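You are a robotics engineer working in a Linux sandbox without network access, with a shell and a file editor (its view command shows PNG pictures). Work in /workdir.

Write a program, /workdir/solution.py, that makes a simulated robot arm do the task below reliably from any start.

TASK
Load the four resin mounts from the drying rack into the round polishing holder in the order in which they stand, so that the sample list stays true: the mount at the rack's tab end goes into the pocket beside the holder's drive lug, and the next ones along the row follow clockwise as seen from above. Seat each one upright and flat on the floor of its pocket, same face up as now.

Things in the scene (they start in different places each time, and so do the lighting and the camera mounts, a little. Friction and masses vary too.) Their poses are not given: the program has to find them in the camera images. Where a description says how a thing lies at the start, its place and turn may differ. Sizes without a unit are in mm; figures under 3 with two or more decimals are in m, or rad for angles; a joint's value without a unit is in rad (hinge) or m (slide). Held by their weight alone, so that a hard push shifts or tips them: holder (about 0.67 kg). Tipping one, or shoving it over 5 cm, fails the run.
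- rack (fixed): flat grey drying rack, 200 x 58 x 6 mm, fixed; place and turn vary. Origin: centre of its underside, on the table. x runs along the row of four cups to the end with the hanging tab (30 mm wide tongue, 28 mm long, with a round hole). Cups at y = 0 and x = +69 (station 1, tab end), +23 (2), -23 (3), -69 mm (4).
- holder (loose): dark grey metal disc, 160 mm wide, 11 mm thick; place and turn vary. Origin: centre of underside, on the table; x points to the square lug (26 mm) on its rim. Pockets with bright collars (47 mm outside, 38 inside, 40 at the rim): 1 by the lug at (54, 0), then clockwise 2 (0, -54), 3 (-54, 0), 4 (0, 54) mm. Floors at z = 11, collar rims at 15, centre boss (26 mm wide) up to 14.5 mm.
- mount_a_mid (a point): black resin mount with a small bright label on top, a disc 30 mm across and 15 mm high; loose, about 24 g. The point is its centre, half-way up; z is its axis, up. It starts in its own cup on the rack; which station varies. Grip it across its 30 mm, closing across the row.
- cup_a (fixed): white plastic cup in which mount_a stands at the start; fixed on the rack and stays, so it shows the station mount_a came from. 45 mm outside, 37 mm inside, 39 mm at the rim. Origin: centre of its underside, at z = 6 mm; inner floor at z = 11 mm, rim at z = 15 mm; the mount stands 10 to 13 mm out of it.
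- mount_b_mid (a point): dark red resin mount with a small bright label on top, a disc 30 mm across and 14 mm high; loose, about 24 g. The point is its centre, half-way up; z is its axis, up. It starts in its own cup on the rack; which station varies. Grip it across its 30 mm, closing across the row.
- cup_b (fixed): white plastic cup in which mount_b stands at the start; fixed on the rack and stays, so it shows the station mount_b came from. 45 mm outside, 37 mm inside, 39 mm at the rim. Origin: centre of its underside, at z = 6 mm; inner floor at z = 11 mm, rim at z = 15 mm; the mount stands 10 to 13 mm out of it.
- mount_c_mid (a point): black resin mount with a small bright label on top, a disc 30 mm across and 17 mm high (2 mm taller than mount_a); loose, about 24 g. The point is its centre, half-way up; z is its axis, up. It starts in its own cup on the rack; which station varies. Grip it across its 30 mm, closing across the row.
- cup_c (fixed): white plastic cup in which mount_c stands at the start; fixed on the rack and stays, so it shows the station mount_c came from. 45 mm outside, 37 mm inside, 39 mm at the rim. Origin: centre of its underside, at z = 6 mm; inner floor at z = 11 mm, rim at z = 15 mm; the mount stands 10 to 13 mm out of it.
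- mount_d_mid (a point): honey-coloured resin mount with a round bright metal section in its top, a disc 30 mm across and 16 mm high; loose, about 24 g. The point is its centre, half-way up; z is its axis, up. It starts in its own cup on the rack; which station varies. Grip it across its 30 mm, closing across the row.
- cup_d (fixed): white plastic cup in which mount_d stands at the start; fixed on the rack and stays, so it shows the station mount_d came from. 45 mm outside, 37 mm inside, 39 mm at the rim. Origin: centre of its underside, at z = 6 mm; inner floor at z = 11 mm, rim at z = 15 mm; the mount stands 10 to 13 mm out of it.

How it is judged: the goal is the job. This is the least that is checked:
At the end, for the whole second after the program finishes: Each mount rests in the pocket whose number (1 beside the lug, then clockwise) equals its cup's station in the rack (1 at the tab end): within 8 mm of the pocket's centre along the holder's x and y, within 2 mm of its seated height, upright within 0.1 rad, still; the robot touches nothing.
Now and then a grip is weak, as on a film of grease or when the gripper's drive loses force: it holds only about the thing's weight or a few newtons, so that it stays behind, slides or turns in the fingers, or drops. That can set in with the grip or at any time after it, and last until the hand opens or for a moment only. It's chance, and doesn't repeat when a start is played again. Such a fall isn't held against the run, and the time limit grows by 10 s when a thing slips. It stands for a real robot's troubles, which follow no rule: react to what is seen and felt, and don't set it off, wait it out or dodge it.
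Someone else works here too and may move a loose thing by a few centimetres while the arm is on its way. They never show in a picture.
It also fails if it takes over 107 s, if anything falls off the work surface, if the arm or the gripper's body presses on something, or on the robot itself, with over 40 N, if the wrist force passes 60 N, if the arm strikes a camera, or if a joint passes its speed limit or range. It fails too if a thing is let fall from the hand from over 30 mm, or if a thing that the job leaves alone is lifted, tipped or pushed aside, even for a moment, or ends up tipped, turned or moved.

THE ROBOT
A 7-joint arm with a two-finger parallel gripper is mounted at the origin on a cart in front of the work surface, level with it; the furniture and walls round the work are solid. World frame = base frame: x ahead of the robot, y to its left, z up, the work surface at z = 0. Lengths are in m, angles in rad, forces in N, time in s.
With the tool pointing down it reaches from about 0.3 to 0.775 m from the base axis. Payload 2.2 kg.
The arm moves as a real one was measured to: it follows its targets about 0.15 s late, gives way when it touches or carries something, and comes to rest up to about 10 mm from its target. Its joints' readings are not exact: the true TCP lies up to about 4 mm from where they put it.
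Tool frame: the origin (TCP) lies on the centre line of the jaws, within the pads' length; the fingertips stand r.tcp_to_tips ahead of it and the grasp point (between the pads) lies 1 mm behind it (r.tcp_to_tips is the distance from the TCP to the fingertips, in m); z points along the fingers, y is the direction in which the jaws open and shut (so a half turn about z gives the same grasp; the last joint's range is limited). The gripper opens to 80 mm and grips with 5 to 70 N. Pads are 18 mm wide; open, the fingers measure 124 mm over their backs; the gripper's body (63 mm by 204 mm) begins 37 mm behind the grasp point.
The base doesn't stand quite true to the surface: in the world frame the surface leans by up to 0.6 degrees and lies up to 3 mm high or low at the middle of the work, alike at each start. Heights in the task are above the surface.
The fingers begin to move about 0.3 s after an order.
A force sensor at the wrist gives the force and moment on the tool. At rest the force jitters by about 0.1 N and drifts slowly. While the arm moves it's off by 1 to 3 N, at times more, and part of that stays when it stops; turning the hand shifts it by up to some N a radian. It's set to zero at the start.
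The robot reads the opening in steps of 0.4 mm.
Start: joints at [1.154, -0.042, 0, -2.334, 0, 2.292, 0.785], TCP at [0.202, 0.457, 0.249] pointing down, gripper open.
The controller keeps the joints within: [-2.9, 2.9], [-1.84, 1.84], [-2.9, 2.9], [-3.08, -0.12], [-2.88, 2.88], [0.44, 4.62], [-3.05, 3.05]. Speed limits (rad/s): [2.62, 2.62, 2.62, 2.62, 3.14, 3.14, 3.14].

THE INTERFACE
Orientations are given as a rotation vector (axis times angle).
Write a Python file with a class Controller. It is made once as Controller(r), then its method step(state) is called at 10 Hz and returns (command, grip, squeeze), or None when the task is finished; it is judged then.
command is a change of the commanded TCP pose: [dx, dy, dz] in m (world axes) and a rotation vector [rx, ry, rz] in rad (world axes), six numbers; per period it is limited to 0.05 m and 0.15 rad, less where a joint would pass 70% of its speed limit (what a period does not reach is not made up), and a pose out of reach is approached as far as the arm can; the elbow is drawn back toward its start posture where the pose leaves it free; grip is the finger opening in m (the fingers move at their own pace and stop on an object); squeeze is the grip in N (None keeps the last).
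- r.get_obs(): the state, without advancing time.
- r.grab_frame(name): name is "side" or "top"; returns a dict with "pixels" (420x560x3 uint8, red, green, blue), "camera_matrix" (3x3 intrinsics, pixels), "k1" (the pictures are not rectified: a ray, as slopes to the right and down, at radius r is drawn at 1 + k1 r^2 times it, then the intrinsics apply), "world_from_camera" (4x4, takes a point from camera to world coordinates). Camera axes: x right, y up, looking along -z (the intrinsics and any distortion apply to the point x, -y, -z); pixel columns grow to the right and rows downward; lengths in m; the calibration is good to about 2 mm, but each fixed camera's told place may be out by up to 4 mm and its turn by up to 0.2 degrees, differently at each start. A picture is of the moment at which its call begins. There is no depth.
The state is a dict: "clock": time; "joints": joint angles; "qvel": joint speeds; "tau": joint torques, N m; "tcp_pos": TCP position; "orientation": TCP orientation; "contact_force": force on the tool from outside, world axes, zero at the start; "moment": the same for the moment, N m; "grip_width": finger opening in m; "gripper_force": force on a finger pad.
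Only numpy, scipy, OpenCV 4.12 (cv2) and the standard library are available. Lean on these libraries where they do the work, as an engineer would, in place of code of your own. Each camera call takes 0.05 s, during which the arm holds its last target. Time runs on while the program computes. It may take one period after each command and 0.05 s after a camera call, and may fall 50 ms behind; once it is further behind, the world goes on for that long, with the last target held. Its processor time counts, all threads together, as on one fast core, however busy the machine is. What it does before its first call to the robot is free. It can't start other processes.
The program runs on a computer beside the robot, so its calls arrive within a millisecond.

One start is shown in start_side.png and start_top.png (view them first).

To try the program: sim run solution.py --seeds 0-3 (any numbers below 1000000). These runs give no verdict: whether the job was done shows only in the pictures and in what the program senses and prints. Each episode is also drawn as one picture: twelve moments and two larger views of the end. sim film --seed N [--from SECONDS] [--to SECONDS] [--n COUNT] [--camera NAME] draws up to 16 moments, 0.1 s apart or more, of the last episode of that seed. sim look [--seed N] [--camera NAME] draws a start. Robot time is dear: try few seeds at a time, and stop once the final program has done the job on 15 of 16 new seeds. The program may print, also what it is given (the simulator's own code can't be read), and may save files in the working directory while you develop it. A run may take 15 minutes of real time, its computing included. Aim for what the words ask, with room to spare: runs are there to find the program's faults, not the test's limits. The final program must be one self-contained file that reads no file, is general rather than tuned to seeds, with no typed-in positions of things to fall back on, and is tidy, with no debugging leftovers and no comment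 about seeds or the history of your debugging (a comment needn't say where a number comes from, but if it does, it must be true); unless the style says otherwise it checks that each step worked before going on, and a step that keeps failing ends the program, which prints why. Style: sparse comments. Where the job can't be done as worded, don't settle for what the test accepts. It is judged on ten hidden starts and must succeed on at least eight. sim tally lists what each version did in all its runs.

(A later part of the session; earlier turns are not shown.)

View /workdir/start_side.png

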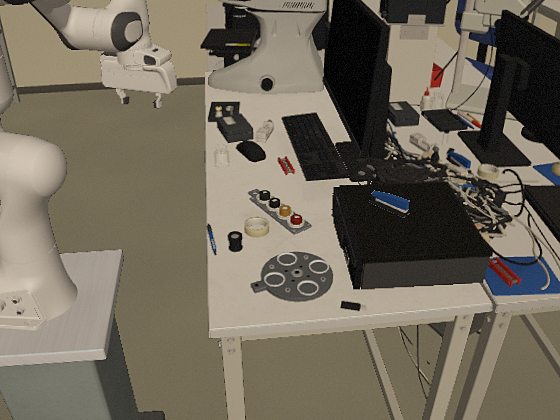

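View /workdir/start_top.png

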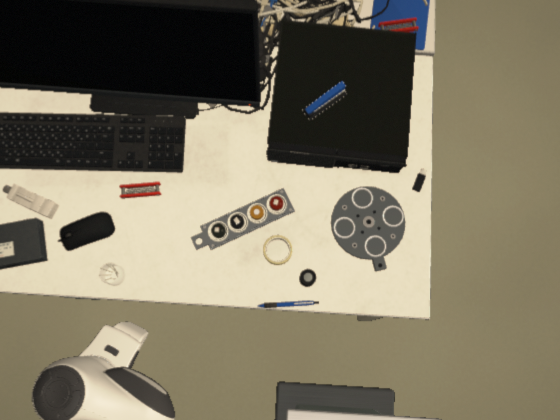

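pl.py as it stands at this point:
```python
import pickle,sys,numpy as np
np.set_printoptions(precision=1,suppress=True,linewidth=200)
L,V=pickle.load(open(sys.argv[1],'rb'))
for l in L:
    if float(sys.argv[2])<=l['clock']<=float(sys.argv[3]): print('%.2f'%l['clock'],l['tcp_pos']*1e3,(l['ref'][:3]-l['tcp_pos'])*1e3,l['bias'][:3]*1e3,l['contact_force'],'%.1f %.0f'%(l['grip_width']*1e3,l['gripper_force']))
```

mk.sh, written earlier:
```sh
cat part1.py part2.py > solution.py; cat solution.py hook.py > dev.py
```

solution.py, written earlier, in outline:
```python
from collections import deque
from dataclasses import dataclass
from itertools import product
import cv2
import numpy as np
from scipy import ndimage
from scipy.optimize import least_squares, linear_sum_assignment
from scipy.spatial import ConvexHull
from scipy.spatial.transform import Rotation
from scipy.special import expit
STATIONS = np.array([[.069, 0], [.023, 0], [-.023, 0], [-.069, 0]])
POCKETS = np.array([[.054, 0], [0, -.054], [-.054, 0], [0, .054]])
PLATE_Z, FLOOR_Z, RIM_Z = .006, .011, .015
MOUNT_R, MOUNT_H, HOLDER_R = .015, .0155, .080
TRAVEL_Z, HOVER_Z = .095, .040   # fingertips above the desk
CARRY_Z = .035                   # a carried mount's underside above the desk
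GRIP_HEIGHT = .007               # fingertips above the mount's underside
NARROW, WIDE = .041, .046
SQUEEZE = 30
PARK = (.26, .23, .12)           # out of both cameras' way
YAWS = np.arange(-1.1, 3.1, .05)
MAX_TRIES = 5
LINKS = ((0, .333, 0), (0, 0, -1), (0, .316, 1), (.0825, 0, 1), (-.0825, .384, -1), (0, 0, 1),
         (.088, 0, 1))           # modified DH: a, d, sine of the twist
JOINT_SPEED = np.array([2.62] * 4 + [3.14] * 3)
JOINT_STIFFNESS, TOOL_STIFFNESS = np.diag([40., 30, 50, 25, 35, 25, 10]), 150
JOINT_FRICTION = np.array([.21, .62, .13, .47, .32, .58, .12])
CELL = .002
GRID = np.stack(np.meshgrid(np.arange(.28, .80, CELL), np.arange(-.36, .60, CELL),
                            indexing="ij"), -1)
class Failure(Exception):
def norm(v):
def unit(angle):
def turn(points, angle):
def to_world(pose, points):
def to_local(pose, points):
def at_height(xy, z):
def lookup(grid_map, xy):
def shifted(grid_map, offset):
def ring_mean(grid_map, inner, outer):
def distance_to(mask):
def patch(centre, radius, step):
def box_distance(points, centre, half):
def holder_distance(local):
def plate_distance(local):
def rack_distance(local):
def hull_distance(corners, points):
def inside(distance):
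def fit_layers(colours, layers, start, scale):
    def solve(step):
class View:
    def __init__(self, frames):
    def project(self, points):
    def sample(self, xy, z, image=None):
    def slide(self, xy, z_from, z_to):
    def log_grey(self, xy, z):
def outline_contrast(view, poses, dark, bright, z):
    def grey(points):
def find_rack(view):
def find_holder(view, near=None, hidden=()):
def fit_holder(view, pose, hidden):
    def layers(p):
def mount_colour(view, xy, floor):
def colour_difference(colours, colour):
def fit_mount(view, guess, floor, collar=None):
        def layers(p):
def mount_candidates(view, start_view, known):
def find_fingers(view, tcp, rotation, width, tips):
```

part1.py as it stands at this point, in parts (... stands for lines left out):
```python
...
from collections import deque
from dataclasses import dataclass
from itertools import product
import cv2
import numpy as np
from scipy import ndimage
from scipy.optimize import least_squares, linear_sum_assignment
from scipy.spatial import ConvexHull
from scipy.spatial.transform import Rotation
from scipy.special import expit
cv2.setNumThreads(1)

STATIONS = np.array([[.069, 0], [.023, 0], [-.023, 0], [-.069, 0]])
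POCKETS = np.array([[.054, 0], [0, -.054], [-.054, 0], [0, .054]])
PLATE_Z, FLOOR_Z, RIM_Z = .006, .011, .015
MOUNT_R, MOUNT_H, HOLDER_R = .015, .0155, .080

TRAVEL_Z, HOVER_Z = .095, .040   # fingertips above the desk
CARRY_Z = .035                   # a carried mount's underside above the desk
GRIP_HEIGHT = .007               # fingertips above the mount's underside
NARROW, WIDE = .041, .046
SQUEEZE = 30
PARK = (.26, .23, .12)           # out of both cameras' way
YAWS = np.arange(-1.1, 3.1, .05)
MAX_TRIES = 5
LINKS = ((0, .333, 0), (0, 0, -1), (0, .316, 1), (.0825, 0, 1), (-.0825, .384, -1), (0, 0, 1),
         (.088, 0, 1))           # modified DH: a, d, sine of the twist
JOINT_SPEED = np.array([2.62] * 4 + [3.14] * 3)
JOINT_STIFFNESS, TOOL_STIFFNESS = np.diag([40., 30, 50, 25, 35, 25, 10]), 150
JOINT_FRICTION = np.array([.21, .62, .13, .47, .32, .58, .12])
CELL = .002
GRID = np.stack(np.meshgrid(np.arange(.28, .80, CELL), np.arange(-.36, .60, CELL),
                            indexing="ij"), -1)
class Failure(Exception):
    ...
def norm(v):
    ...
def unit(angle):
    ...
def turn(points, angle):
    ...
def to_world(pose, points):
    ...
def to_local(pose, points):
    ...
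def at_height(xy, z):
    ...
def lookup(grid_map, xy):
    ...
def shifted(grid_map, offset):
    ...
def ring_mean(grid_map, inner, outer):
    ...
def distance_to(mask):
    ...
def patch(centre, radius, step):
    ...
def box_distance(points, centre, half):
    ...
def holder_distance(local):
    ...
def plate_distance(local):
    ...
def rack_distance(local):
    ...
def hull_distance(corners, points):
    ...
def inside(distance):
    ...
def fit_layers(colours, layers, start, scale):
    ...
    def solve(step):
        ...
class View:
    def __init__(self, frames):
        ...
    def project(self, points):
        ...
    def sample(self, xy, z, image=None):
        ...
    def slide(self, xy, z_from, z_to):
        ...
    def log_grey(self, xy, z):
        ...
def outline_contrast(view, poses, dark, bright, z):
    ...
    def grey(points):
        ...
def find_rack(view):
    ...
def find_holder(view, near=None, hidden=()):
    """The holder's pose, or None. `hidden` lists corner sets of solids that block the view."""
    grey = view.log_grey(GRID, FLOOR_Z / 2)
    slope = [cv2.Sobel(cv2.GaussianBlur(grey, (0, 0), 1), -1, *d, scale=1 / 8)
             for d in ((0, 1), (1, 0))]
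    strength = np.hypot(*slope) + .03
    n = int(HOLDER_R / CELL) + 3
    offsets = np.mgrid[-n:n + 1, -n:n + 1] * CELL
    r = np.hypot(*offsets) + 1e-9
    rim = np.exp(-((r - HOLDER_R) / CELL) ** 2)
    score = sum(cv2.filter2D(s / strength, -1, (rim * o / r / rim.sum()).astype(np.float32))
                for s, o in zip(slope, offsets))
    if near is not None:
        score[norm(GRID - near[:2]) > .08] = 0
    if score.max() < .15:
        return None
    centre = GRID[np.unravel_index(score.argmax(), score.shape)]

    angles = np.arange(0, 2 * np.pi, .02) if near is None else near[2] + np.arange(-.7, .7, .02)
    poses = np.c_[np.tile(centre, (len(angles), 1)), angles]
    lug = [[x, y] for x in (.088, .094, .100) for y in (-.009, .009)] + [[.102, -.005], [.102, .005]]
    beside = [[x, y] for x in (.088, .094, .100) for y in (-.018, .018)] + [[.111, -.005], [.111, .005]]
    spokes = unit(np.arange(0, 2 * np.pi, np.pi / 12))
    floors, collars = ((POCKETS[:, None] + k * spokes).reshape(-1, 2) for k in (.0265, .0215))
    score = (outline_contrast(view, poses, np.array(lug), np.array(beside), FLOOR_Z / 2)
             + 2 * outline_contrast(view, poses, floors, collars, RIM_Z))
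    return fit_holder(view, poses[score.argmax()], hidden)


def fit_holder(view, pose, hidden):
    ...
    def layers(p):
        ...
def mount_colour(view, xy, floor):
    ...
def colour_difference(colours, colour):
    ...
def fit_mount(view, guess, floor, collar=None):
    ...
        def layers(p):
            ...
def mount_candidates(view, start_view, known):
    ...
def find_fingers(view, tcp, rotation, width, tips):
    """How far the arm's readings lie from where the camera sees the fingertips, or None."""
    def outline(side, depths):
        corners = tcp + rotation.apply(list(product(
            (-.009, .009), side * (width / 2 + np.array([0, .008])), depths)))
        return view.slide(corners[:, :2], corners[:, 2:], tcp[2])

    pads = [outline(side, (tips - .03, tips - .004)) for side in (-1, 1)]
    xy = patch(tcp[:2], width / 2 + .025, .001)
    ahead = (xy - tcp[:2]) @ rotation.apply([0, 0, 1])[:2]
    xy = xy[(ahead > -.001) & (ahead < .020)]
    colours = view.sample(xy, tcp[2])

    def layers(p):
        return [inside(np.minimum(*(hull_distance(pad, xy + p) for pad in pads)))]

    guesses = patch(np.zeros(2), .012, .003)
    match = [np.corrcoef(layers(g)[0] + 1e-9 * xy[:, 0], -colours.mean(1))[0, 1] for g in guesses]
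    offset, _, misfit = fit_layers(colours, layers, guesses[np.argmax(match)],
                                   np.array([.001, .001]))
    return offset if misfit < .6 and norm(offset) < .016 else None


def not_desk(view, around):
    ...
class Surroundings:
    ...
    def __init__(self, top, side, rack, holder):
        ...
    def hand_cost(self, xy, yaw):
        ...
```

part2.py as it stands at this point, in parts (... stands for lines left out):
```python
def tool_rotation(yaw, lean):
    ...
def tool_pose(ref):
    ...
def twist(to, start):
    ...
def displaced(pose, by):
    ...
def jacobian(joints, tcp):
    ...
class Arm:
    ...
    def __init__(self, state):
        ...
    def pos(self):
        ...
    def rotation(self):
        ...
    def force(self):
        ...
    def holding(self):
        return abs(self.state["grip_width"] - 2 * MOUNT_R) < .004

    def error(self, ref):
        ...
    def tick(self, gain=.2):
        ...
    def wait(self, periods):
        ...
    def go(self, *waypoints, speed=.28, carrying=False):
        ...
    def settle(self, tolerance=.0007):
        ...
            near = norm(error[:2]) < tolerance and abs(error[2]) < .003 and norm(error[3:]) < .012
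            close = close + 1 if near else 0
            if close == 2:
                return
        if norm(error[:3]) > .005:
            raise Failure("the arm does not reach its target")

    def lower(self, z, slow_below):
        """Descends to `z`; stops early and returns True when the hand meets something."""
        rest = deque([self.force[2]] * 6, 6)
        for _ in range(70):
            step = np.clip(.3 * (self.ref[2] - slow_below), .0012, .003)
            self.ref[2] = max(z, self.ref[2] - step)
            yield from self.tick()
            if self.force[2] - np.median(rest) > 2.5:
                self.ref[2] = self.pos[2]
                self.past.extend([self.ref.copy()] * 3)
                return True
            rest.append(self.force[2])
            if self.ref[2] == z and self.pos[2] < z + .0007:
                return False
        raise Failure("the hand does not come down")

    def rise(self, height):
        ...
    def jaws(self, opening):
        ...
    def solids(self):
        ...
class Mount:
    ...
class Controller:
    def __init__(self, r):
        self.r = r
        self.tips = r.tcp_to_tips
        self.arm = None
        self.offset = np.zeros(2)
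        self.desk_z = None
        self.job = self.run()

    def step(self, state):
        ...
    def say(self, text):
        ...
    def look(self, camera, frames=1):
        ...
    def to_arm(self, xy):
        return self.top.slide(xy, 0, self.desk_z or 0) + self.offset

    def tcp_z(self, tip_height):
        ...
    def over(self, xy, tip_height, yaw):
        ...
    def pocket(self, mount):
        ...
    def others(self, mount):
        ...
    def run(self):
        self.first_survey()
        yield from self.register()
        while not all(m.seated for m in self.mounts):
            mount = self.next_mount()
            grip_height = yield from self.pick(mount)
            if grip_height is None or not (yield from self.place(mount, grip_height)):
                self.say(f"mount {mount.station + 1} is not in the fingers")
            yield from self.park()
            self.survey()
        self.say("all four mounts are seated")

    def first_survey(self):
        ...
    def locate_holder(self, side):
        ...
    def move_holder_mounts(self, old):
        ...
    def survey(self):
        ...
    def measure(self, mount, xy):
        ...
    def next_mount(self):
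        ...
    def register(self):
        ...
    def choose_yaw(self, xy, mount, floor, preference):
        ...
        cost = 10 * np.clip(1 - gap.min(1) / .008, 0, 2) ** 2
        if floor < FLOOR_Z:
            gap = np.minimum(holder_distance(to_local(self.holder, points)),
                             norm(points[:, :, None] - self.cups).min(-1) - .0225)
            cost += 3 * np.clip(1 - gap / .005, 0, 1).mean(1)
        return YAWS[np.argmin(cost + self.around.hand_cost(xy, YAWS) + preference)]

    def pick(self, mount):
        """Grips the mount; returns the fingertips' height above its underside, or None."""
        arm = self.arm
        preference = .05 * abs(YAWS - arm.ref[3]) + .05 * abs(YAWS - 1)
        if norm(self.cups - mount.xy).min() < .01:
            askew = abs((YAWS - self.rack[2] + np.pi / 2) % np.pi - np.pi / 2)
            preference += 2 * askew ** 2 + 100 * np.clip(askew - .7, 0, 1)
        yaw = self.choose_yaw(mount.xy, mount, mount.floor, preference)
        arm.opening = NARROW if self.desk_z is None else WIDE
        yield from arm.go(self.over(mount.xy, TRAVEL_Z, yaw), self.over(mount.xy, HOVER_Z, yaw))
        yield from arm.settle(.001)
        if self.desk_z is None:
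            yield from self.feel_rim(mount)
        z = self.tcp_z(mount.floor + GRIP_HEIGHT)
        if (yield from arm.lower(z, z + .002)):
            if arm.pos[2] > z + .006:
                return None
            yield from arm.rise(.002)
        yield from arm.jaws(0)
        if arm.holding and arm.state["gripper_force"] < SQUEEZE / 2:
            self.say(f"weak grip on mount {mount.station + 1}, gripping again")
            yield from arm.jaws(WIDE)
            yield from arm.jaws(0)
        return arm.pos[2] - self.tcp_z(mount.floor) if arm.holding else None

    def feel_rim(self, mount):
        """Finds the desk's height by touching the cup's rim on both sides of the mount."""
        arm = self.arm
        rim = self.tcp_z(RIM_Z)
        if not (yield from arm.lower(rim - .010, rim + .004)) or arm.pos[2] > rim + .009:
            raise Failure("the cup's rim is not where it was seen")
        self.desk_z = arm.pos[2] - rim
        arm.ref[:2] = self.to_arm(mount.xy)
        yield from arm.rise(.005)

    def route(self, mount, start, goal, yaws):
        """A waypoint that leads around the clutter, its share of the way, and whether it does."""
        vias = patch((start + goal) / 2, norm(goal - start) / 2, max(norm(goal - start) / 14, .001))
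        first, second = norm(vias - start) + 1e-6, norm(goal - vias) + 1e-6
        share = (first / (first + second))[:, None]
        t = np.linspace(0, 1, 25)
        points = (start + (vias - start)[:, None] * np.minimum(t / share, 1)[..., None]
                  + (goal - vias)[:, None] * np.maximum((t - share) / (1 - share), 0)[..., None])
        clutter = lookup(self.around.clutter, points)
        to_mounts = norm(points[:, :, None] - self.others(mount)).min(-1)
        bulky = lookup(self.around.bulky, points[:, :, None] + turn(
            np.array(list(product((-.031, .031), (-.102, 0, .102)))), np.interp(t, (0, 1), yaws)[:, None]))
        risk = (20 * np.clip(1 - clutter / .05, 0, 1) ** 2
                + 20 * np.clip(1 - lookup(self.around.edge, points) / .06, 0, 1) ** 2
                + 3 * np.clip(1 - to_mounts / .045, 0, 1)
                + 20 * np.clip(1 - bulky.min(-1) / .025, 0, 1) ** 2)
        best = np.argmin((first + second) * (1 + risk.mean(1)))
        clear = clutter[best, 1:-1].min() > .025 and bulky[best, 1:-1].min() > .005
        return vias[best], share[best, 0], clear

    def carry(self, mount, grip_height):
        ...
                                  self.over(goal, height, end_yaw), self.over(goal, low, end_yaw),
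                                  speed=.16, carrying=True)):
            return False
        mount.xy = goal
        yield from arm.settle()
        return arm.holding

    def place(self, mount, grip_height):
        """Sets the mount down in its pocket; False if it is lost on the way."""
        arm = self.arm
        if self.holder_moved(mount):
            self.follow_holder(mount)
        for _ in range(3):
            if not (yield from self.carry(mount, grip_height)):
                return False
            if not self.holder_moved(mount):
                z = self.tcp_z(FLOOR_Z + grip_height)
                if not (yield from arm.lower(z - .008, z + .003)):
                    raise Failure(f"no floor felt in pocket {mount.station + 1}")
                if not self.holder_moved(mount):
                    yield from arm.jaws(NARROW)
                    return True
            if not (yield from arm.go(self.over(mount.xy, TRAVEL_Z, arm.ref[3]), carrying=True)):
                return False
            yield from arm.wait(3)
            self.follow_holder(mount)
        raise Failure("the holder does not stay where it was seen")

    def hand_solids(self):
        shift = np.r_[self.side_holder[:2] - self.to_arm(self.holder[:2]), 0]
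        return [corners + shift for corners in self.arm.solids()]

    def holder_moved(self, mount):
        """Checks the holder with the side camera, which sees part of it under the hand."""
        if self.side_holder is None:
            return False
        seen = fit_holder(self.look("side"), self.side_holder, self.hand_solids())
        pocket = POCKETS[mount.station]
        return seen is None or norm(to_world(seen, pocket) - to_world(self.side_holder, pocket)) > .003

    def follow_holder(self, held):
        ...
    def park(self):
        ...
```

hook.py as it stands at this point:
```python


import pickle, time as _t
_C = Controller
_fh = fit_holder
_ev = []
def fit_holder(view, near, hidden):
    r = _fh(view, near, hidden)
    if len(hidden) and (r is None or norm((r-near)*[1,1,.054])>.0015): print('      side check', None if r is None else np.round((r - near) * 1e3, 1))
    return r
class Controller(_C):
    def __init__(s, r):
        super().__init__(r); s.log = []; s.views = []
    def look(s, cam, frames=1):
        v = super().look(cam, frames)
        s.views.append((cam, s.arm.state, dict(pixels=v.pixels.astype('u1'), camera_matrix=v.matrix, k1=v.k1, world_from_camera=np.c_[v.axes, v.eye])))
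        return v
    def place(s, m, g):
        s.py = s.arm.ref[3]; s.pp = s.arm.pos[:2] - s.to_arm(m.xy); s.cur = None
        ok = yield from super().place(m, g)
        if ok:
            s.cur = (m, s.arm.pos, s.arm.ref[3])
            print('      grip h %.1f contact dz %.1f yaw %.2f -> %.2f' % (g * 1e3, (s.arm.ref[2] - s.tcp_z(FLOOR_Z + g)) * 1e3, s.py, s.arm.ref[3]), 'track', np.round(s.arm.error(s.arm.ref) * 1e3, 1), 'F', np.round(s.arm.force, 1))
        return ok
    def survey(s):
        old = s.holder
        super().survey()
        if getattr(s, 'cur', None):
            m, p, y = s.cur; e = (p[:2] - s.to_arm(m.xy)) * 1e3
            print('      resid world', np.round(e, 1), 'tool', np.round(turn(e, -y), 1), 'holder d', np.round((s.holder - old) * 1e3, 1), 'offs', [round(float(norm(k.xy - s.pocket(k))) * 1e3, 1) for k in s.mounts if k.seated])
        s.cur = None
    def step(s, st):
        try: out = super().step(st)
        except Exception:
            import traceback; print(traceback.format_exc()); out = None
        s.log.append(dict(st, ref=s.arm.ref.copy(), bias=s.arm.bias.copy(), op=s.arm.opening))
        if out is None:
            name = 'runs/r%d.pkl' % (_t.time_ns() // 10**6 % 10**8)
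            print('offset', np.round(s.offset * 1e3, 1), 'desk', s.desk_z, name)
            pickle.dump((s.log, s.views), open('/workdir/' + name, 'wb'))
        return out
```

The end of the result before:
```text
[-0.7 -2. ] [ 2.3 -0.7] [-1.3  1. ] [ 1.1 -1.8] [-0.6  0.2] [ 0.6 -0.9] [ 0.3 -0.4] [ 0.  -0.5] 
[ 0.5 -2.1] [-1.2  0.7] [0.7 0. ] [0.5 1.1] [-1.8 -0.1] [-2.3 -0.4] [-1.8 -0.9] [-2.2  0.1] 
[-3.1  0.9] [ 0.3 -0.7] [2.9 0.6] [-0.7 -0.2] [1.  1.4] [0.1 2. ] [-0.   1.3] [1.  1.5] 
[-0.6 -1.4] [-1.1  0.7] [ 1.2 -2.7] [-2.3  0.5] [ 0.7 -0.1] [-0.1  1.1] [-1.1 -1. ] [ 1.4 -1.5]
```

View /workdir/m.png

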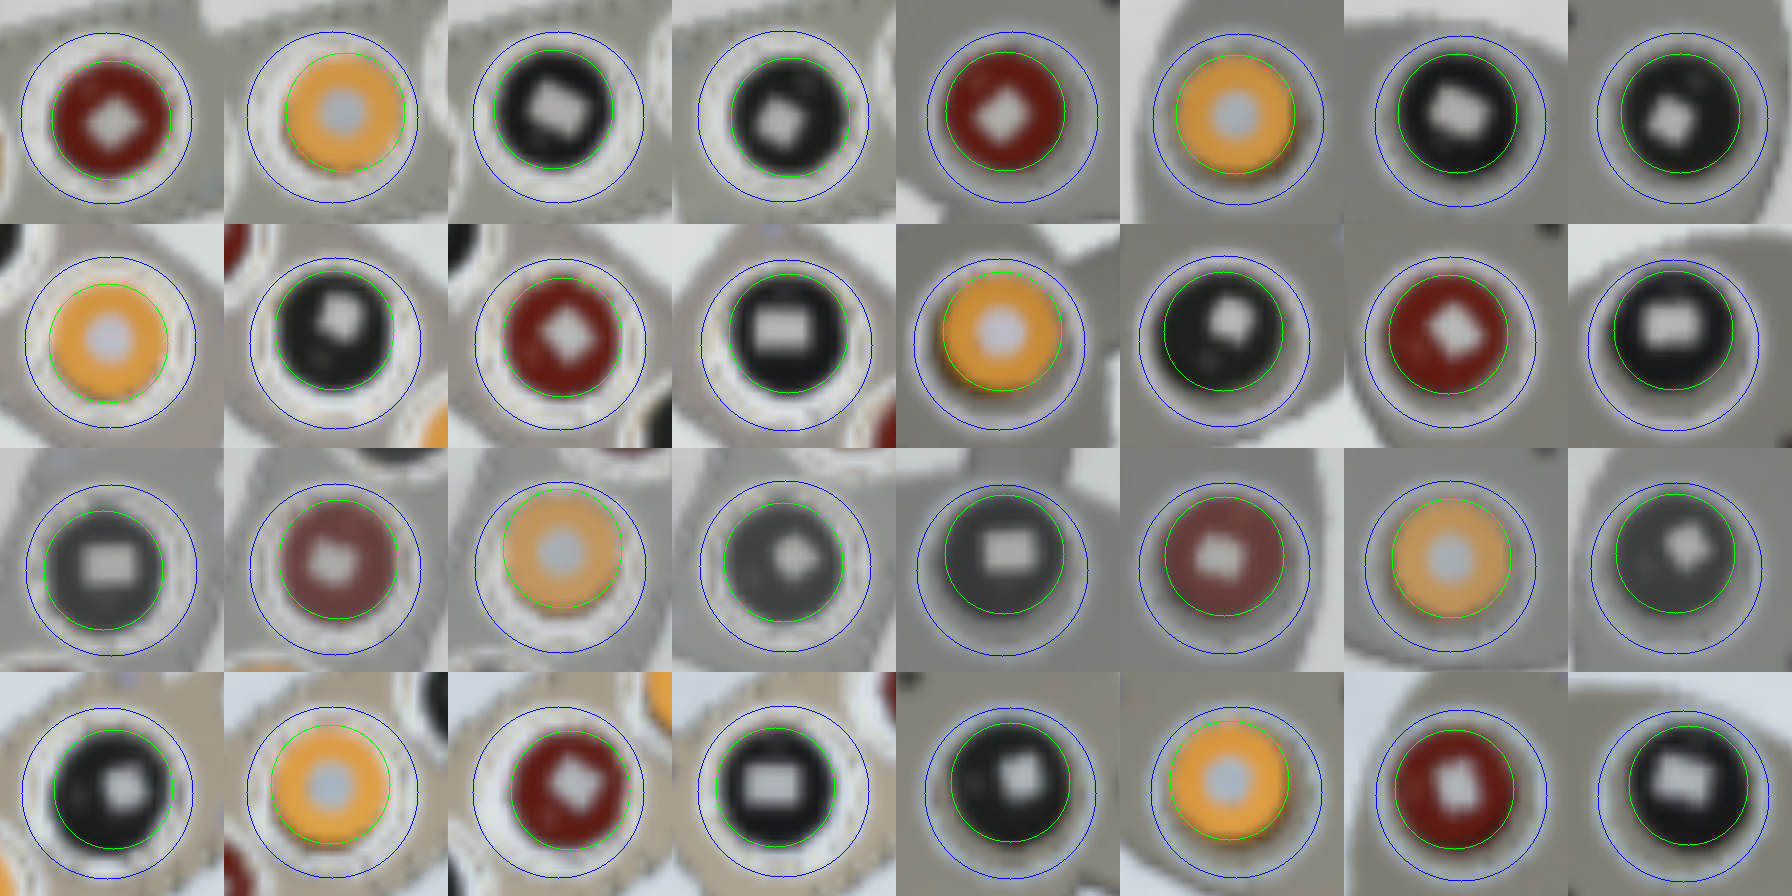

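```bash
cd /workdir; python3 - <<'E'
s=open('part1.py').read()
s=s.replace("tips - .004))","tips - .0045))")
s=s.replace("    return fit_holder(view, poses[score.argmax()], hidden)\n","""    pose = fit_holder(view, poses[score.argmax()], hidden)
    return None if pose is None else fit_holder(view, pose, hidden)
""")
s=s.replace("TRAVEL_Z, HOVER_Z = .095, .040   # fingertips above the desk","TRAVEL_Z, PEEK_Z, HOVER_Z = .095, .075, .040   # fingertips above the desk")
open('part1.py','w').write(s)
s=open('part2.py').read()
def rep(a,b):
    global s
    assert s.count(a)==1,a
    s=s.replace(a,b)
rep('''return abs(self.state["grip_width"] - 2 * MOUNT_R) < .004''','''return .012 < self.state["grip_width"] < .036''')
a=s.index("    def lower(self");b=s.index("    def rise(")
s=s[:a]+'''    def lower(self, z, slow_below, gently=False):
        """Descends to `z`; stops early and returns True when the hand meets something."""
        forces = deque([self.force[2]] * 8, 8)
        for _ in range(70):
            step = np.clip(.3 * (self.ref[2] - slow_below), .0012, .003)
            self.ref[2] = max(z, self.ref[2] - step)
            yield from self.tick()
            rest = np.median(forces)
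            light = gently and self.pos[2] < slow_below and min(self.force[2], forces[-1]) > rest + 1
            if light or self.force[2] > rest + 2.5:
                self.ref[2] = self.pos[2]
                self.past.extend([self.ref.copy()] * 3)
                return True
            forces.append(self.force[2])
            if self.ref[2] == z and self.pos[2] < z + .0007:
                return False
        raise Failure("the hand does not come down")

'''+s[b:]
rep('''        self.desk_z = None
''','''        self.holder_offset = np.zeros(2)
        self.desk_z = None
''')
rep('''        return self.top.slide(xy, 0, self.desk_z or 0) + self.offset
''','''        on_holder = holder_distance(to_local(self.holder, xy)) < 0
        return self.top.slide(xy, 0, self.desk_z or 0) + self.offset + on_holder * self.holder_offset
''')
rep('''            if grip_height is None or not (yield from self.place(mount, grip_height)):
                self.say(f"mount {mount.station + 1} is not in the fingers")
            yield from self.park()
            self.survey()
''','''            placed = grip_height is not None and (yield from self.place(mount, grip_height))
            if not placed:
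                self.say(f"mount {mount.station + 1} is not in the fingers")
            aimed_at = mount.xy
            yield from self.park()
            self.survey()
            if placed and norm(aimed_at - mount.xy) < .003:
                self.holder_offset += .5 * (aimed_at - mount.xy)
''')
a=s.index("    def pick(self");b=s.index("    def route(")
s=s[:a]+'''    def pick(self, mount):
        """Grips the mount; returns the fingertips' height above its underside, or None."""
        arm = self.arm
        cup = self.cups[norm(self.cups - mount.xy).argmin()]
        in_cup = norm(cup - mount.xy) < .005
        preference = .05 * abs(YAWS - arm.ref[3]) + .05 * abs(YAWS - 1)
        if in_cup:
            askew = abs((YAWS - self.rack[2] + np.pi / 2) % np.pi - np.pi / 2)
            preference += 2 * askew ** 2 + 100 * np.clip(askew - .7, 0, 1)
        yaw = self.choose_yaw(mount.xy, mount, mount.floor, preference)
        # Closing on the cup's centre line keeps the mount from being pinched against its wall.
        grasp = cup + unit(yaw) * (unit(yaw) @ (mount.xy - cup)) if in_cup else mount.xy
        first = self.desk_z is None
        arm.opening, approach = (NARROW, mount.xy) if first else (WIDE, grasp)
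        yield from arm.go(self.over(approach, TRAVEL_Z, yaw), self.over(approach, HOVER_Z, yaw))
        yield from arm.settle(.001)
        if first:
            yield from self.feel_rim()
            arm.ref[:2] = self.to_arm(grasp)
            yield from arm.rise(.005)
        z = self.tcp_z(mount.floor + GRIP_HEIGHT)
        if (yield from arm.lower(z, z + .002)):
            if arm.pos[2] > z + .006:
                return None
            yield from arm.rise(.002)
        yield from arm.jaws(0)
        if arm.holding and arm.state["gripper_force"] < .7 * SQUEEZE:
            self.say(f"weak grip on mount {mount.station + 1}, gripping again")
            yield from arm.jaws(NARROW)
            yield from arm.jaws(0)
        if abs(arm.state["grip_width"] - 2 * MOUNT_R) > .004:
            return None
        return arm.pos[2] - self.tcp_z(mount.floor)

    def feel_rim(self):
        """Finds the desk's height by touching the cup's rim beside the mount."""
        rim = self.tcp_z(RIM_Z)
        if not (yield from self.arm.lower(rim - .010, rim + .004)) or self.arm.pos[2] > rim + .009:
            raise Failure("the cup's rim is not where it was seen")
        self.desk_z = self.arm.pos[2] - rim

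'''+s[b:]
a=s.index("    def place(self");b=s.index("    def hand_solids(")
s=s[:a]+'''    def place(self, mount, grip_height):
        """Sets the mount down in its pocket; False if it is lost on the way."""
        arm = self.arm
        watch = self.side_holder is not None
        for _ in range(3):
            if not (yield from self.carry(mount, grip_height)):
                return False
            if not (watch and self.holder_moved(mount)):
                z = self.tcp_z(FLOOR_Z + grip_height)
                touched = yield from arm.lower(z - .008, z + .003, gently=True)
                if touched and arm.pos[2] < z + .018 and not (watch and self.holder_moved(mount)):
                    if arm.pos[2] < z - .002:   # the mount slid up, so the tips may be on the collar
                        yield from arm.rise(.002)
                    yield from arm.jaws(NARROW)
                    return True
            if not (yield from arm.go(self.over(mount.xy, PEEK_Z, arm.ref[3]), carrying=True)):
                return False
            yield from arm.wait(3)
            watch = watch and self.follow_holder(mount)
        raise Failure(f"the floor of pocket {mount.station + 1} is not where it was seen")

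'''+s[b:]
a=s.index("    def holder_moved(self");b=s.index("    def park(")
s=s[:a]+'''    def pocket_shift(self, mount, seen):
        pocket = POCKETS[mount.station]
        return norm(to_world(seen, pocket) - to_world(self.side_holder, pocket))

    def holder_moved(self, mount):
        """Checks the holder with the side camera, which sees part of it under the hand."""
        seen = fit_holder(self.look("side"), self.side_holder, self.hand_solids())
        return seen is None or self.pocket_shift(mount, seen) > .003

    def follow_holder(self, held):
        """Looks for the holder from the side; True if it is found in a new place."""
        seen = find_holder(self.look("side", 2), self.side_holder, self.hand_solids())
        if seen is None or self.pocket_shift(held, seen) < .002:
            return False
        self.say(f"the holder has moved by {self.pocket_shift(held, seen) * 1e3:.0f} mm")
        old, in_hand = self.holder, held.xy
        self.holder, self.side_holder = old + seen - self.side_holder, seen
        self.move_holder_mounts(old)
        held.xy = in_hand
        return True

'''+s[b:]
open('part2.py','w').write(s)
s=open('hook.py').read()
s=s.replace("    def survey(s):","""    def route(s, *a):
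        r = super().route(*a)
        if not r[2]: print('      HIGH route')
        return r
    def survey(s):""")
open('hook.py','w').write(s)
E
cat > drop.py <<'E'
_D = Controller
class Controller(_D):
    def carry(s, m, g):
        if m.tries == 1 and m.station in (1, 3) and norm(s.pocket(m) - m.xy) > .08:
            s.drop = (s.to_arm(s.pocket(m)), np.random.default_rng(int(m.xy[0] * 1e6)).uniform(.01, .06) if m.station == 3 else norm(s.pocket(m) - m.xy) * np.random.default_rng(int(m.xy[0] * 1e6)).uniform(.3, .95)); s.n = 0
        return (yield from super().carry(m, g))
    def step(s, st):
        out = super().step(st)
        if out and getattr(s, 'drop', None) and (s.n or norm(s.arm.pos[:2] - s.drop[0]) < s.drop[1] + .03):
            s.n += 1; out = (out[0], .033, out[2])
            if s.n == 2: s.drop = None; print('      INJECTED DROP')
        return out
E
echo 'cat dev.py drop.py > devdrop.py' >> mk.sh; sh mk.sh; sim run devdrop.py --seeds 10-13
```

```text
seed 10: ran (53.97 s, 0.87 s of it while the program computed)
  peaks (forces smoothed over 0.04 s; joint_speed as a share of its limit): {'wrist_N': 9.19, 'joint_speed': 0.7}
  printed:
          grip h 7.1 contact dz -0.1 yaw 1.35 -> 1.50 track [-0.6 -0.2 -0.   0.   1.9 -0.5] F [ 0.1 -0.2  0.2]
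     16.2 s  mount 1 is 1.5 mm from its pocket's centre
          resid world [-0.5 -0.8] tool [-0.9  0.4] holder d [ 0. -0. -0.] offs [1.5]
          INJECTED DROP
     23.9 s  mount 2 is not in the fingers
     26.8 s  mount 2 is 73.2 mm from its pocket's centre, not face up
          grip h 7.4 contact dz 0.8 yaw 1.30 -> 0.60 track [-1.   0.   0.   0.5  2.6 -1.5] F [0.3 0.  0.3]
     40.1 s  mount 2 is 73.2 mm from its pocket's centre, not face up
     40.1 s  mount 3 is 1.2 mm from its pocket's centre
          resid world [ 0.4 -1.1] tool [-0.3 -1.1] holder d [0. 0. 0.] offs [1.5, 1.2]
          INJECTED DROP
     49.3 s  mount 4 is not in the fingers
     52.4 s  mount 2 is 73.2 mm from its pocket's centre, not face up
     52.4 s  mount 4 is 1.9 mm from its pocket's centre
    Stopped: the remaining mounts have fallen over, or their pockets are blocked.
    offset [ 2.1 -2.6] desk 0.0013159457044765246 runs/r22847474.pkl
seed 11: ran (87.89 s, 1.34 s of it while the program computed)
  peaks (forces smoothed over 0.04 s; joint_speed as a share of its limit): {'wrist_N': 11.79, 'joint_speed': 0.69}
  printed:
          grip h 6.5 contact dz 0.6 yaw 0.55 -> 0.55 track [-0.8  0.   0.  -0.1  1.7 -1.5] F [-0.9  0.2  0.1]
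     16.4 s  mount 1 is 3.7 mm from its pocket's centre
          resid world [-2.3 -1.9] tool [-3.  -0.4] holder d [-0.  -0.  -0.1] offs []
     22.3 s  mount 1 is not in the fingers
     25.6 s  mount 1 is 4.7 mm from its pocket's centre
          grip h 7.6 contact dz -0.9 yaw 0.70 -> 0.70 track [-1.1  0.1  0.6  0.3  3.  -2.3] F [-0.3  0.1  0.3]
     38.6 s  mount 1 is 0.8 mm from its pocket's centre
          resid world [ 0.3 -0.2] tool [ 0.1 -0.4] holder d [ 0.  -0.   0.3] offs [0.8]
          INJECTED DROP
     45.1 s  mount 2 is not in the fingers
     48.0 s  mount 2 is 122.1 mm from its pocket's centre
          grip h 7.4 contact dz -0.2 yaw 1.10 -> 1.10 track [-0.2 -0.1 -0.1  0.7  1.2  0.2] F [-0.4 -0.2  0.1]
     59.7 s  mount 2 is 1.4 mm from its pocket's centre
          resid world [-0.2 -1.2] tool [-1.2 -0.4] holder d [ 0. -0. -0.] offs [0.8, 1.4]
          grip h 7.5 contact dz -0.5 yaw 0.00 -> 0.00 track [-0.3 -0.1 -0.   0.4  1.5  0.5] F [-0.5  0.4  0.5]
     71.7 s  mount 3 is 0.4 mm from its pocket's centre
          resid world [0.6 0.4] tool [0.6 0.4] holder d [-0.  0. -0.] offs [0.8, 1.4, 0.4]
          INJECTED DROP
     83.1 s  mount 4 is not in the fingers
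     86.3 s  mount 4 is 1.8 mm from its pocket's centre
     86.3 s  all four mounts are seated
    offset [ 7.5 -0.7] desk 0.0016170271394032286 runs/r22957070.pkl
seed 12: ran (74.89 s, 1.24 s of it while the program computed)
  peaks (forces smoothed over 0.04 s; joint_speed as a share of its limit): {'wrist_N': 10.39, 'joint_speed': 0.7}
  printed:
          grip h 6.4 contact dz -1.4 yaw 0.95 -> 0.95 track [-0.6 -0.5 -0.  -1.1  1.6 -0.5] F [-0.   0.2  0.4]
     16.9 s  mount 1 is 0.5 mm from its pocket's centre
          resid world [0.2 0.8] tool [0.7 0.3] holder d [ 0. -0.  0.] offs [0.5]
          INJECTED DROP
     25.1 s  mount 2 is not in the fingers
     27.6 s  mount 2 is 92.6 mm from its pocket's centre
     33.4 s  mount 2 is not in the fingers
     36.0 s  mount 2 is 102.2 mm from its pocket's centre
          side check [ 0.9  5.7 32.9]
     43.9 s  the holder has moved by 3 mm
          grip h 7.4 contact dz -0.3 yaw 1.00 -> 1.00 track [-0.4 -0.3  0.  -0.8  0.9  0.8] F [-0.1  0.   0.5]
     49.3 s  mount 2 is 1.5 mm from its pocket's centre
          resid world [0.5 1.9] tool [1.9 0.6] holder d [-0.1 -0.4 -4.4] offs [0.5, 1.5]
          grip h 7.3 contact dz -1.2 yaw 0.85 -> 0.85 track [-0.6 -0.3 -0.  -0.2  1.2 -0.8] F [-0.4  0.3 -0.1]
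     62.6 s  mount 3 is 0.6 mm from its pocket's centre
          resid world [0.2 0.7] tool [0.6 0.4] holder d [-0.  -0.   0.1] offs [0.5, 1.5, 0.6]
          INJECTED DROP
     70.5 s  mount 4 is not in the fingers
     73.3 s  mount 4 is 1.5 mm from its pocket's centre
     73.3 s  all four mounts are seated
    offset [ 2.9 -3.7] desk 0.00262171748606764 runs/r22917897.pkl
seed 13: ran (68.69 s, 1.04 s of it while the program computed)
  peaks (forces smoothed over 0.04 s; joint_speed as a share of its limit): {'wrist_N': 10.04, 'joint_speed': 0.7}; upsets: ['holder was moved 32 mm at 1.5 s']
  printed:
          side check [-17.8 -25.9   9.1]
          side check [ 0.1  2.3 -5.7]
     15.5 s  the holder has moved by 32 mm
          grip h 7.1 contact dz -1.5 yaw 2.65 -> 2.05 track [ 0.  -0.2 -0.  -1.9  0.3 -1. ] F [ 0.9 -0.7  0.3]
     22.2 s  mount 1 is 0.9 mm from its pocket's centre
          resid world [0.2 1.6] tool [ 1.3 -0.9] holder d [ 0.1 -0.5  0.2] offs [0.9]
     27.4 s  mount 2 is not in the fingers
          INJECTED DROP
     30.5 s  mount 2 is 304.8 mm from its pocket's centre
          grip h 7.6 contact dz -1.3 yaw 2.40 -> 2.40 track [-0.2  0.1 -0.  -0.1  1.2 -0.9] F [ 0.6 -0.5  0.1]
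     43.7 s  mount 2 is 2.0 mm from its pocket's centre
          resid world [-0.2  1.8] tool [ 1.4 -1.2] holder d [ 0. -0. -0.] offs [0.9, 2.0]
          grip h 7.4 contact dz -0.4 yaw 2.05 -> 2.05 track [-0.4 -0.3 -0.  -0.9  0.2 -0.6] F [ 0.2 -0.7 -0.3]
     56.1 s  mount 3 is 1.1 mm from its pocket's centre
          resid world [ 1.  -0.6] tool [-1.  -0.7] holder d [0. 0. 0.] offs [0.9, 2.0, 1.1]
          INJECTED DROP
     64.3 s  mount 4 is not in the fingers
     67.1 s  mount 4 is 2.4 mm from its pocket's centre
     67.1 s  all four mounts are seated
    offset [-4.1 -3.2] desk 0.002475933670875702 runs/r22911926.pkl
seed 10 drawn, picture: /workdir/pics/film_21_10.png
seed 11 drawn, picture: /workdir/pics/film_21_11.png
seed 12 drawn, picture: /workdir/pics/film_21_12.png
seed 13 drawn, picture: /workdir/pics/film_21_13.png
4 run
```

```bash
cd /workdir; cat > tops.py <<'E'
from solution import *
import pickle,sys
rows=[]
for p in sys.argv[1:]:
    L,V=pickle.load(open(p,'rb'));row=[]
    for c,s,f in V:
        if c=='top' and s['tcp_pos'][0]<.3:
            v=View([f]);h=find_holder(v);g=h[:2]+np.stack(np.meshgrid(*[np.linspace(.14,-.14,260)]*2,indexing='ij'),-1)
            im=v.sample(g,.02).astype('u1').copy();cv2.putText(im,'%.1f'%s['clock'],(3,15),0,.5,(255,0,0));row.append(im)
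    rows.append(np.hstack((row[1:]+[row[0]*0]*8)[:7]))
cv2.imwrite('m.png',np.vstack(rows)[...,::-1])
E
python3 tops.py runs/r22847474.pkl runs/r22957070.pkl runs/r22917897.pkl runs/r22911926.pkl; python3 pl.py runs/r22957070.pkl 6 9.3 | awk 'NR%2'; echo; python3 pl.py runs/r22957070.pkl 20.5 22.5;echo;  python3 pl.py runs/r22917897.pkl 30.5 33.6; sim film --seed 10 --from 23.3 --to 24.9 --n 12
```

View /workdir/m.png

```text
6.05 [509.  190.   45.3] [ 0.1  0.3 -6.3] [ 1.6 -1.7  1.7] [-0.4 -0.1 -0.1] 40.8 0
6.25 [509.3 190.9  43. ] [-0.1 -0.6 -9.7] [ 1.5 -1.9  1. ] [-0.2 -0.   0. ] 40.8 0
6.45 [508.4 190.2  36.8] [ 0.7  0.1 -6.8] [ 1.7 -1.9  0.1] [-0.9 -0.1 -0. ] 40.8 0
6.65 [507.6 190.2  31.2] [ 1.5  0.2 -3.6] [ 2.2 -1.8 -0.3] [-0.4  0.4 -0.2] 40.8 0
6.85 [508.2 190.3  28.7] [ 1.  -0.  -3.5] [ 2.7 -1.9 -0.4] [-0.3  0.5 -0. ] 40.8 0
7.05 [508.9 189.7  26.5] [ 0.3  0.6 -3.7] [ 2.9 -1.7 -0.7] [-0.6  0.4  0.2] 40.8 0
7.25 [509.1 189.9  24.6] [ 0.3 -0.5  5. ] [ 2.9 -1.5 -0.8] [-4.4 -1.   9.3] 40.8 5
7.45 [509.6 190.   25.5] [-0.2 -0.6  4.2] [ 2.9 -1.4 -0.5] [-0.5  0.4  0.2] 40.8 0
7.65 [510.8 190.1  27.6] [-1.4 -0.7  2.1] [ 2.4 -1.7  0.5] [-0.4  0.3  0.1] 40.8 0
7.85 [511.9 189.4  29.5] [-2.5  0.  -1.9] [ 1.4 -1.8  0.7] [-0.3 -0.1  0.3] 40.8 0
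8.05 [509.5 190.2  28.1] [-0.1 -0.8 -0.5] [ 1.1 -1.9  0.7] [-1.  -0.5 -0.3] 40.8 0
8.25 [508.8 190.1  27.5] [ 0.6 -0.7  0.1] [ 1.2 -2.1  0.7] [-0.5  0.2  0.1] 40.8 0
8.45 [509.2 188.6  27.2] [0.3 0.8 0.5] [ 1.3 -2.   0.8] [-0.6 -0.2  0. ] 34.8 0
8.65 [509.  189.3  27.1] [0.4 0.2 2.5] [ 1.3 -1.9  0.8] [-0.3 -0.2  0.9] 29.1 30
8.85 [509.2 190.   27.8] [-0.1 -0.1 11.5] [ 1.4 -1.9  0.9] [-0.8 -0.3 -0.1] 29.1 30
9.05 [510.6 191.2  35.4] [-1.7 -1.  13.7] [ 1.3 -2.   0.9] [-1.2  0.1 -0.1] 29.1 30
9.25 [510.5 191.9  47.9] [-1.3 -5.4  3.2] [ 1.2 -2.1  0.9] [-0.6 -0.7 -0.1] 29.1 30

20.56 [537.6 -40.   31.5] [-0.1 -0.4 -2.7] [ 3.3 -2.4 -0.6] [-0.5 -0.  -0.1] 46.1 0
20.66 [537.5 -40.1  30.7] [-0.  -0.3 -3. ] [ 3.3 -2.4 -0.6] [-0.4 -0.1  0.3] 46.1 0
20.76 [537.3 -40.2  29.6] [ 0.2 -0.2 -2. ] [ 3.4 -2.5 -0.7] [-0.3  0.2  0. ] 46.1 0
20.86 [537.1 -40.2  28.5] [ 0.4 -0.2 -0.9] [ 3.4 -2.5 -0.8] [-0.3 -0.1 -0.1] 46.1 0
20.96 [536.9 -40.1  28.2] [ 0.6 -0.3 -0.6] [ 3.5 -2.5 -0.8] [-0.6  0.4  0.4] 46.1 0
21.06 [537.  -40.   28.2] [ 0.5 -0.4 -0.6] [ 3.6 -2.6 -0.9] [-0.4 -0.1  0.3] 46.1 0
21.16 [537.  -39.9  28.2] [ 0.5 -0.5 -0.6] [ 3.6 -2.6 -0.9] [-0.2  0.2  0.3] 46.1 0
21.26 [536.9 -39.9  28.2] [ 0.5 -0.5 -0.6] [ 3.7 -2.7 -1. ] [-0.2 -0.2  0.3] 46.1 0
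21.36 [537.  -39.9  28.2] [ 0.5 -0.4 -0.6] [ 3.7 -2.7 -1.1] [-0.3  0.2  0.2] 39.7 0
21.46 [537.  -39.9  28.2] [ 0.5 -0.4 -0.6] [ 3.8 -2.8 -1.1] [-0.6 -0.   0.2] 30.2 0
21.56 [537.  -39.9  28.2] [ 0.5 -0.4 -0.6] [ 3.8 -2.8 -1.2] [-0.6 -0.   0.2] 29.1 30
21.66 [537.  -39.9  28.2] [ 0.5 -0.4  0.9] [ 3.8 -2.8 -1.2] [-0.5  0.1  0.5] 29.1 30
21.76 [537.  -39.9  28.2] [ 0.5 -0.4  4. ] [ 3.8 -2.8 -1.2] [-0.6  0.1  0.3] 29.9 2
21.86 [537.  -39.9  28.3] [ 0.5 -0.4  8.6] [ 3.9 -2.8 -1.2] [-0.5 -0.  -0.1] 29.9 1
21.96 [537.6 -39.9  29.3] [-0.1 -0.4 13.7] [ 3.9 -2.9 -1.2] [-1.2  0.3 -0.3] 29.9 1
22.06 [539.2 -40.   32.3] [-1.7 -0.4 15.3] [ 3.8 -2.9 -1.1] [-0.3  0.4 -0.5] 29.9 1
22.16 [540.8 -40.   37.4] [-3.3 -0.4 13.3] [ 3.7 -2.9 -1. ] [-0.5 -0.4  0.4] 29.1 1
22.26 [541.9 -39.9  43.5] [-4.4 -0.5  7.1] [ 3.3 -2.9 -0.9] [ 0.3 -0.5 -0.2] 9.4 0
22.36 [541.7 -39.7  48.7] [-4.3 -0.6  2. ] [ 2.9 -3.  -0.8] [-0.7  0.  -0.3] 1.1 0
22.46 [540.6 -39.6  51.1] [-3.2 -0.7 -0.5] [ 2.6 -3.1 -0.9] [-0.1 -0.3  0.2] 0.4 0

30.58 [418.5 215.2  48.6] [  0.2  -0.2 -10. ] [ 1.4 -0.5 -0.7] [-0.4 -0.3  0.3] 46.1 0
30.68 [417.9 214.7  45.6] [  0.8   0.3 -10. ] [ 1.6 -0.4 -1.2] [0.2 0.3 0.2] 46.1 0
30.78 [417.3 214.3  41.8] [ 1.4  0.7 -9.2] [ 1.9 -0.3 -1.6] [-0.3  0.1 -0.1] 46.1 0
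30.88 [417.1 214.3  38.1] [ 1.6  0.7 -8.5] [ 2.2 -0.1 -1.8] [ 0.3  0.3 -0.7] 46.1 0
30.98 [417.3 214.5  34.6] [ 1.4  0.5 -8. ] [ 2.5 -0.  -1.9] [-0.7  0.2 -0.3] 46.1 0
31.08 [417.7 214.7  31.4] [ 1.   0.3 -6.9] [ 2.7  0.  -1.9] [-0.5 -0.4  1. ] 46.1 0
31.18 [418.1 214.8  28.3] [ 0.6  0.2 -5.3] [ 2.8  0.1 -2. ] [0.2 0.9 0.7] 46.1 0
31.28 [418.4 214.9  25.5] [ 0.3  0.1 -3.7] [ 2.9  0.1 -2. ] [-0.   0.6  0.5] 46.1 0
31.38 [418.7 215.1  23.4] [ 0.  -0.1 -2.7] [ 2.9  0.1 -1.9] [-0.6 -0.1  0.3] 46.1 0
31.48 [418.8 215.2  21.9] [-0.1 -0.2 -2.5] [ 2.9  0.  -1.8] [-0.3 -0.1  0.4] 46.1 0
31.58 [418.7 215.3  20.9] [ 0.  -0.3 -2.6] [ 2.9 -0.  -1.7] [-0.9 -0.3  0.6] 46.1 0
31.68 [418.6 215.2  20. ] [ 0.1 -0.2 -2.4] [ 2.9 -0.1 -1.7] [-0.9  0.1  2.4] 46.1 1
31.78 [418.7 215.3  19.9] [ 0.  -0.3  2. ] [ 2.9 -0.1 -1.7] [-1.7 -0.7  3.4] 46.1 2
31.88 [418.7 215.3  19.9] [ 0.1 -0.3  2. ] [ 2.9 -0.2 -1.7] [-1.9 -0.6  3.6] 46.1 2
31.98 [418.8 215.4  20.2] [-0.1 -0.4  1.8] [ 2.9 -0.2 -1.5] [-0.2 -0.1  0.1] 46.1 0
32.08 [418.8 215.4  20.3] [-0.1 -0.4  1.6] [ 2.9 -0.3 -1.2] [-0.3 -0.2  0.5] 46.1 0
32.18 [418.8 215.5  20.3] [-0.1 -0.5  1.6] [ 2.8 -0.4 -0.9] [-0.2 -0.   0.2] 46.1 0
32.28 [418.9 215.6  20.5] [-0.2 -0.6  1.4] [ 2.8 -0.6 -0.6] [-0.4 -0.3  0.6] 46.1 0
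32.38 [419.2 215.8  21.1] [-0.5 -0.8  0.9] [ 2.8 -0.6 -0.5] [-0.3  0.2  0. ] 46.1 0
32.48 [419.5 216.   21.6] [-0.8 -1.   0.4] [ 2.7 -0.7 -0.5] [-0.2 -0.4  0. ] 46.1 0
32.58 [419.5 216.   21.6] [-0.8 -1.   0.3] [ 2.6 -0.8 -0.5] [-0.3  0.1 -0.2] 46.1 0
32.68 [419.6 215.9  21.6] [-0.9 -0.9  0.3] [ 2.5 -0.9 -0.4] [-0.2 -0.   0.2] 46.1 0
32.78 [419.6 215.9  21.6] [-0.9 -0.9  0.3] [ 2.4 -1.  -0.4] [-0.4 -0.   0.2] 39.7 0
32.88 [419.6 215.9  21.6] [-0.9 -0.9  0.3] [ 2.3 -1.1 -0.4] [-0.3 -0.   0.1] 30.2 0
32.98 [420.4 216.   22.7] [-1.7 -1.  -0.8] [ 2.2 -1.2 -0.4] [-0.4 -0.2  0.6] 20.4 0
33.08 [420.3 215.9  22.8] [-1.6 -0.9 -0.9] [ 2.  -1.3 -0.5] [-0.6 -0.5  0.5] 10.2 0
33.18 [419.6 216.   22.5] [-0.9 -1.  -0.6] [ 1.9 -1.4 -0.6] [-0.  -0.2 -0.3] 1.9 0
33.28 [419.4 215.9  22.5] [-0.7 -0.9 -0.5] [ 1.8 -1.5 -0.6] [ 0.2 -0.1  1.1] 0.4 0
33.38 [419.4 216.   22.5] [-0.7 -1.  -0.5] [ 1.8 -1.6 -0.7] [ 0.  -0.4  1.1] 0.4 0
33.48 [419.4 215.9  22.5] [-0.7 -0.9 -0.5] [ 1.7 -1.7 -0.7] [0.1 0.  0.7] 0.4 0
33.58 [419.4 216.   22.5] [-0.7 -1.  -0.5] [ 1.6 -1.8 -0.8] [ 0.2 -0.3  1. ] 0.4 0
picture: /workdir/pics/part_1_10.png
```

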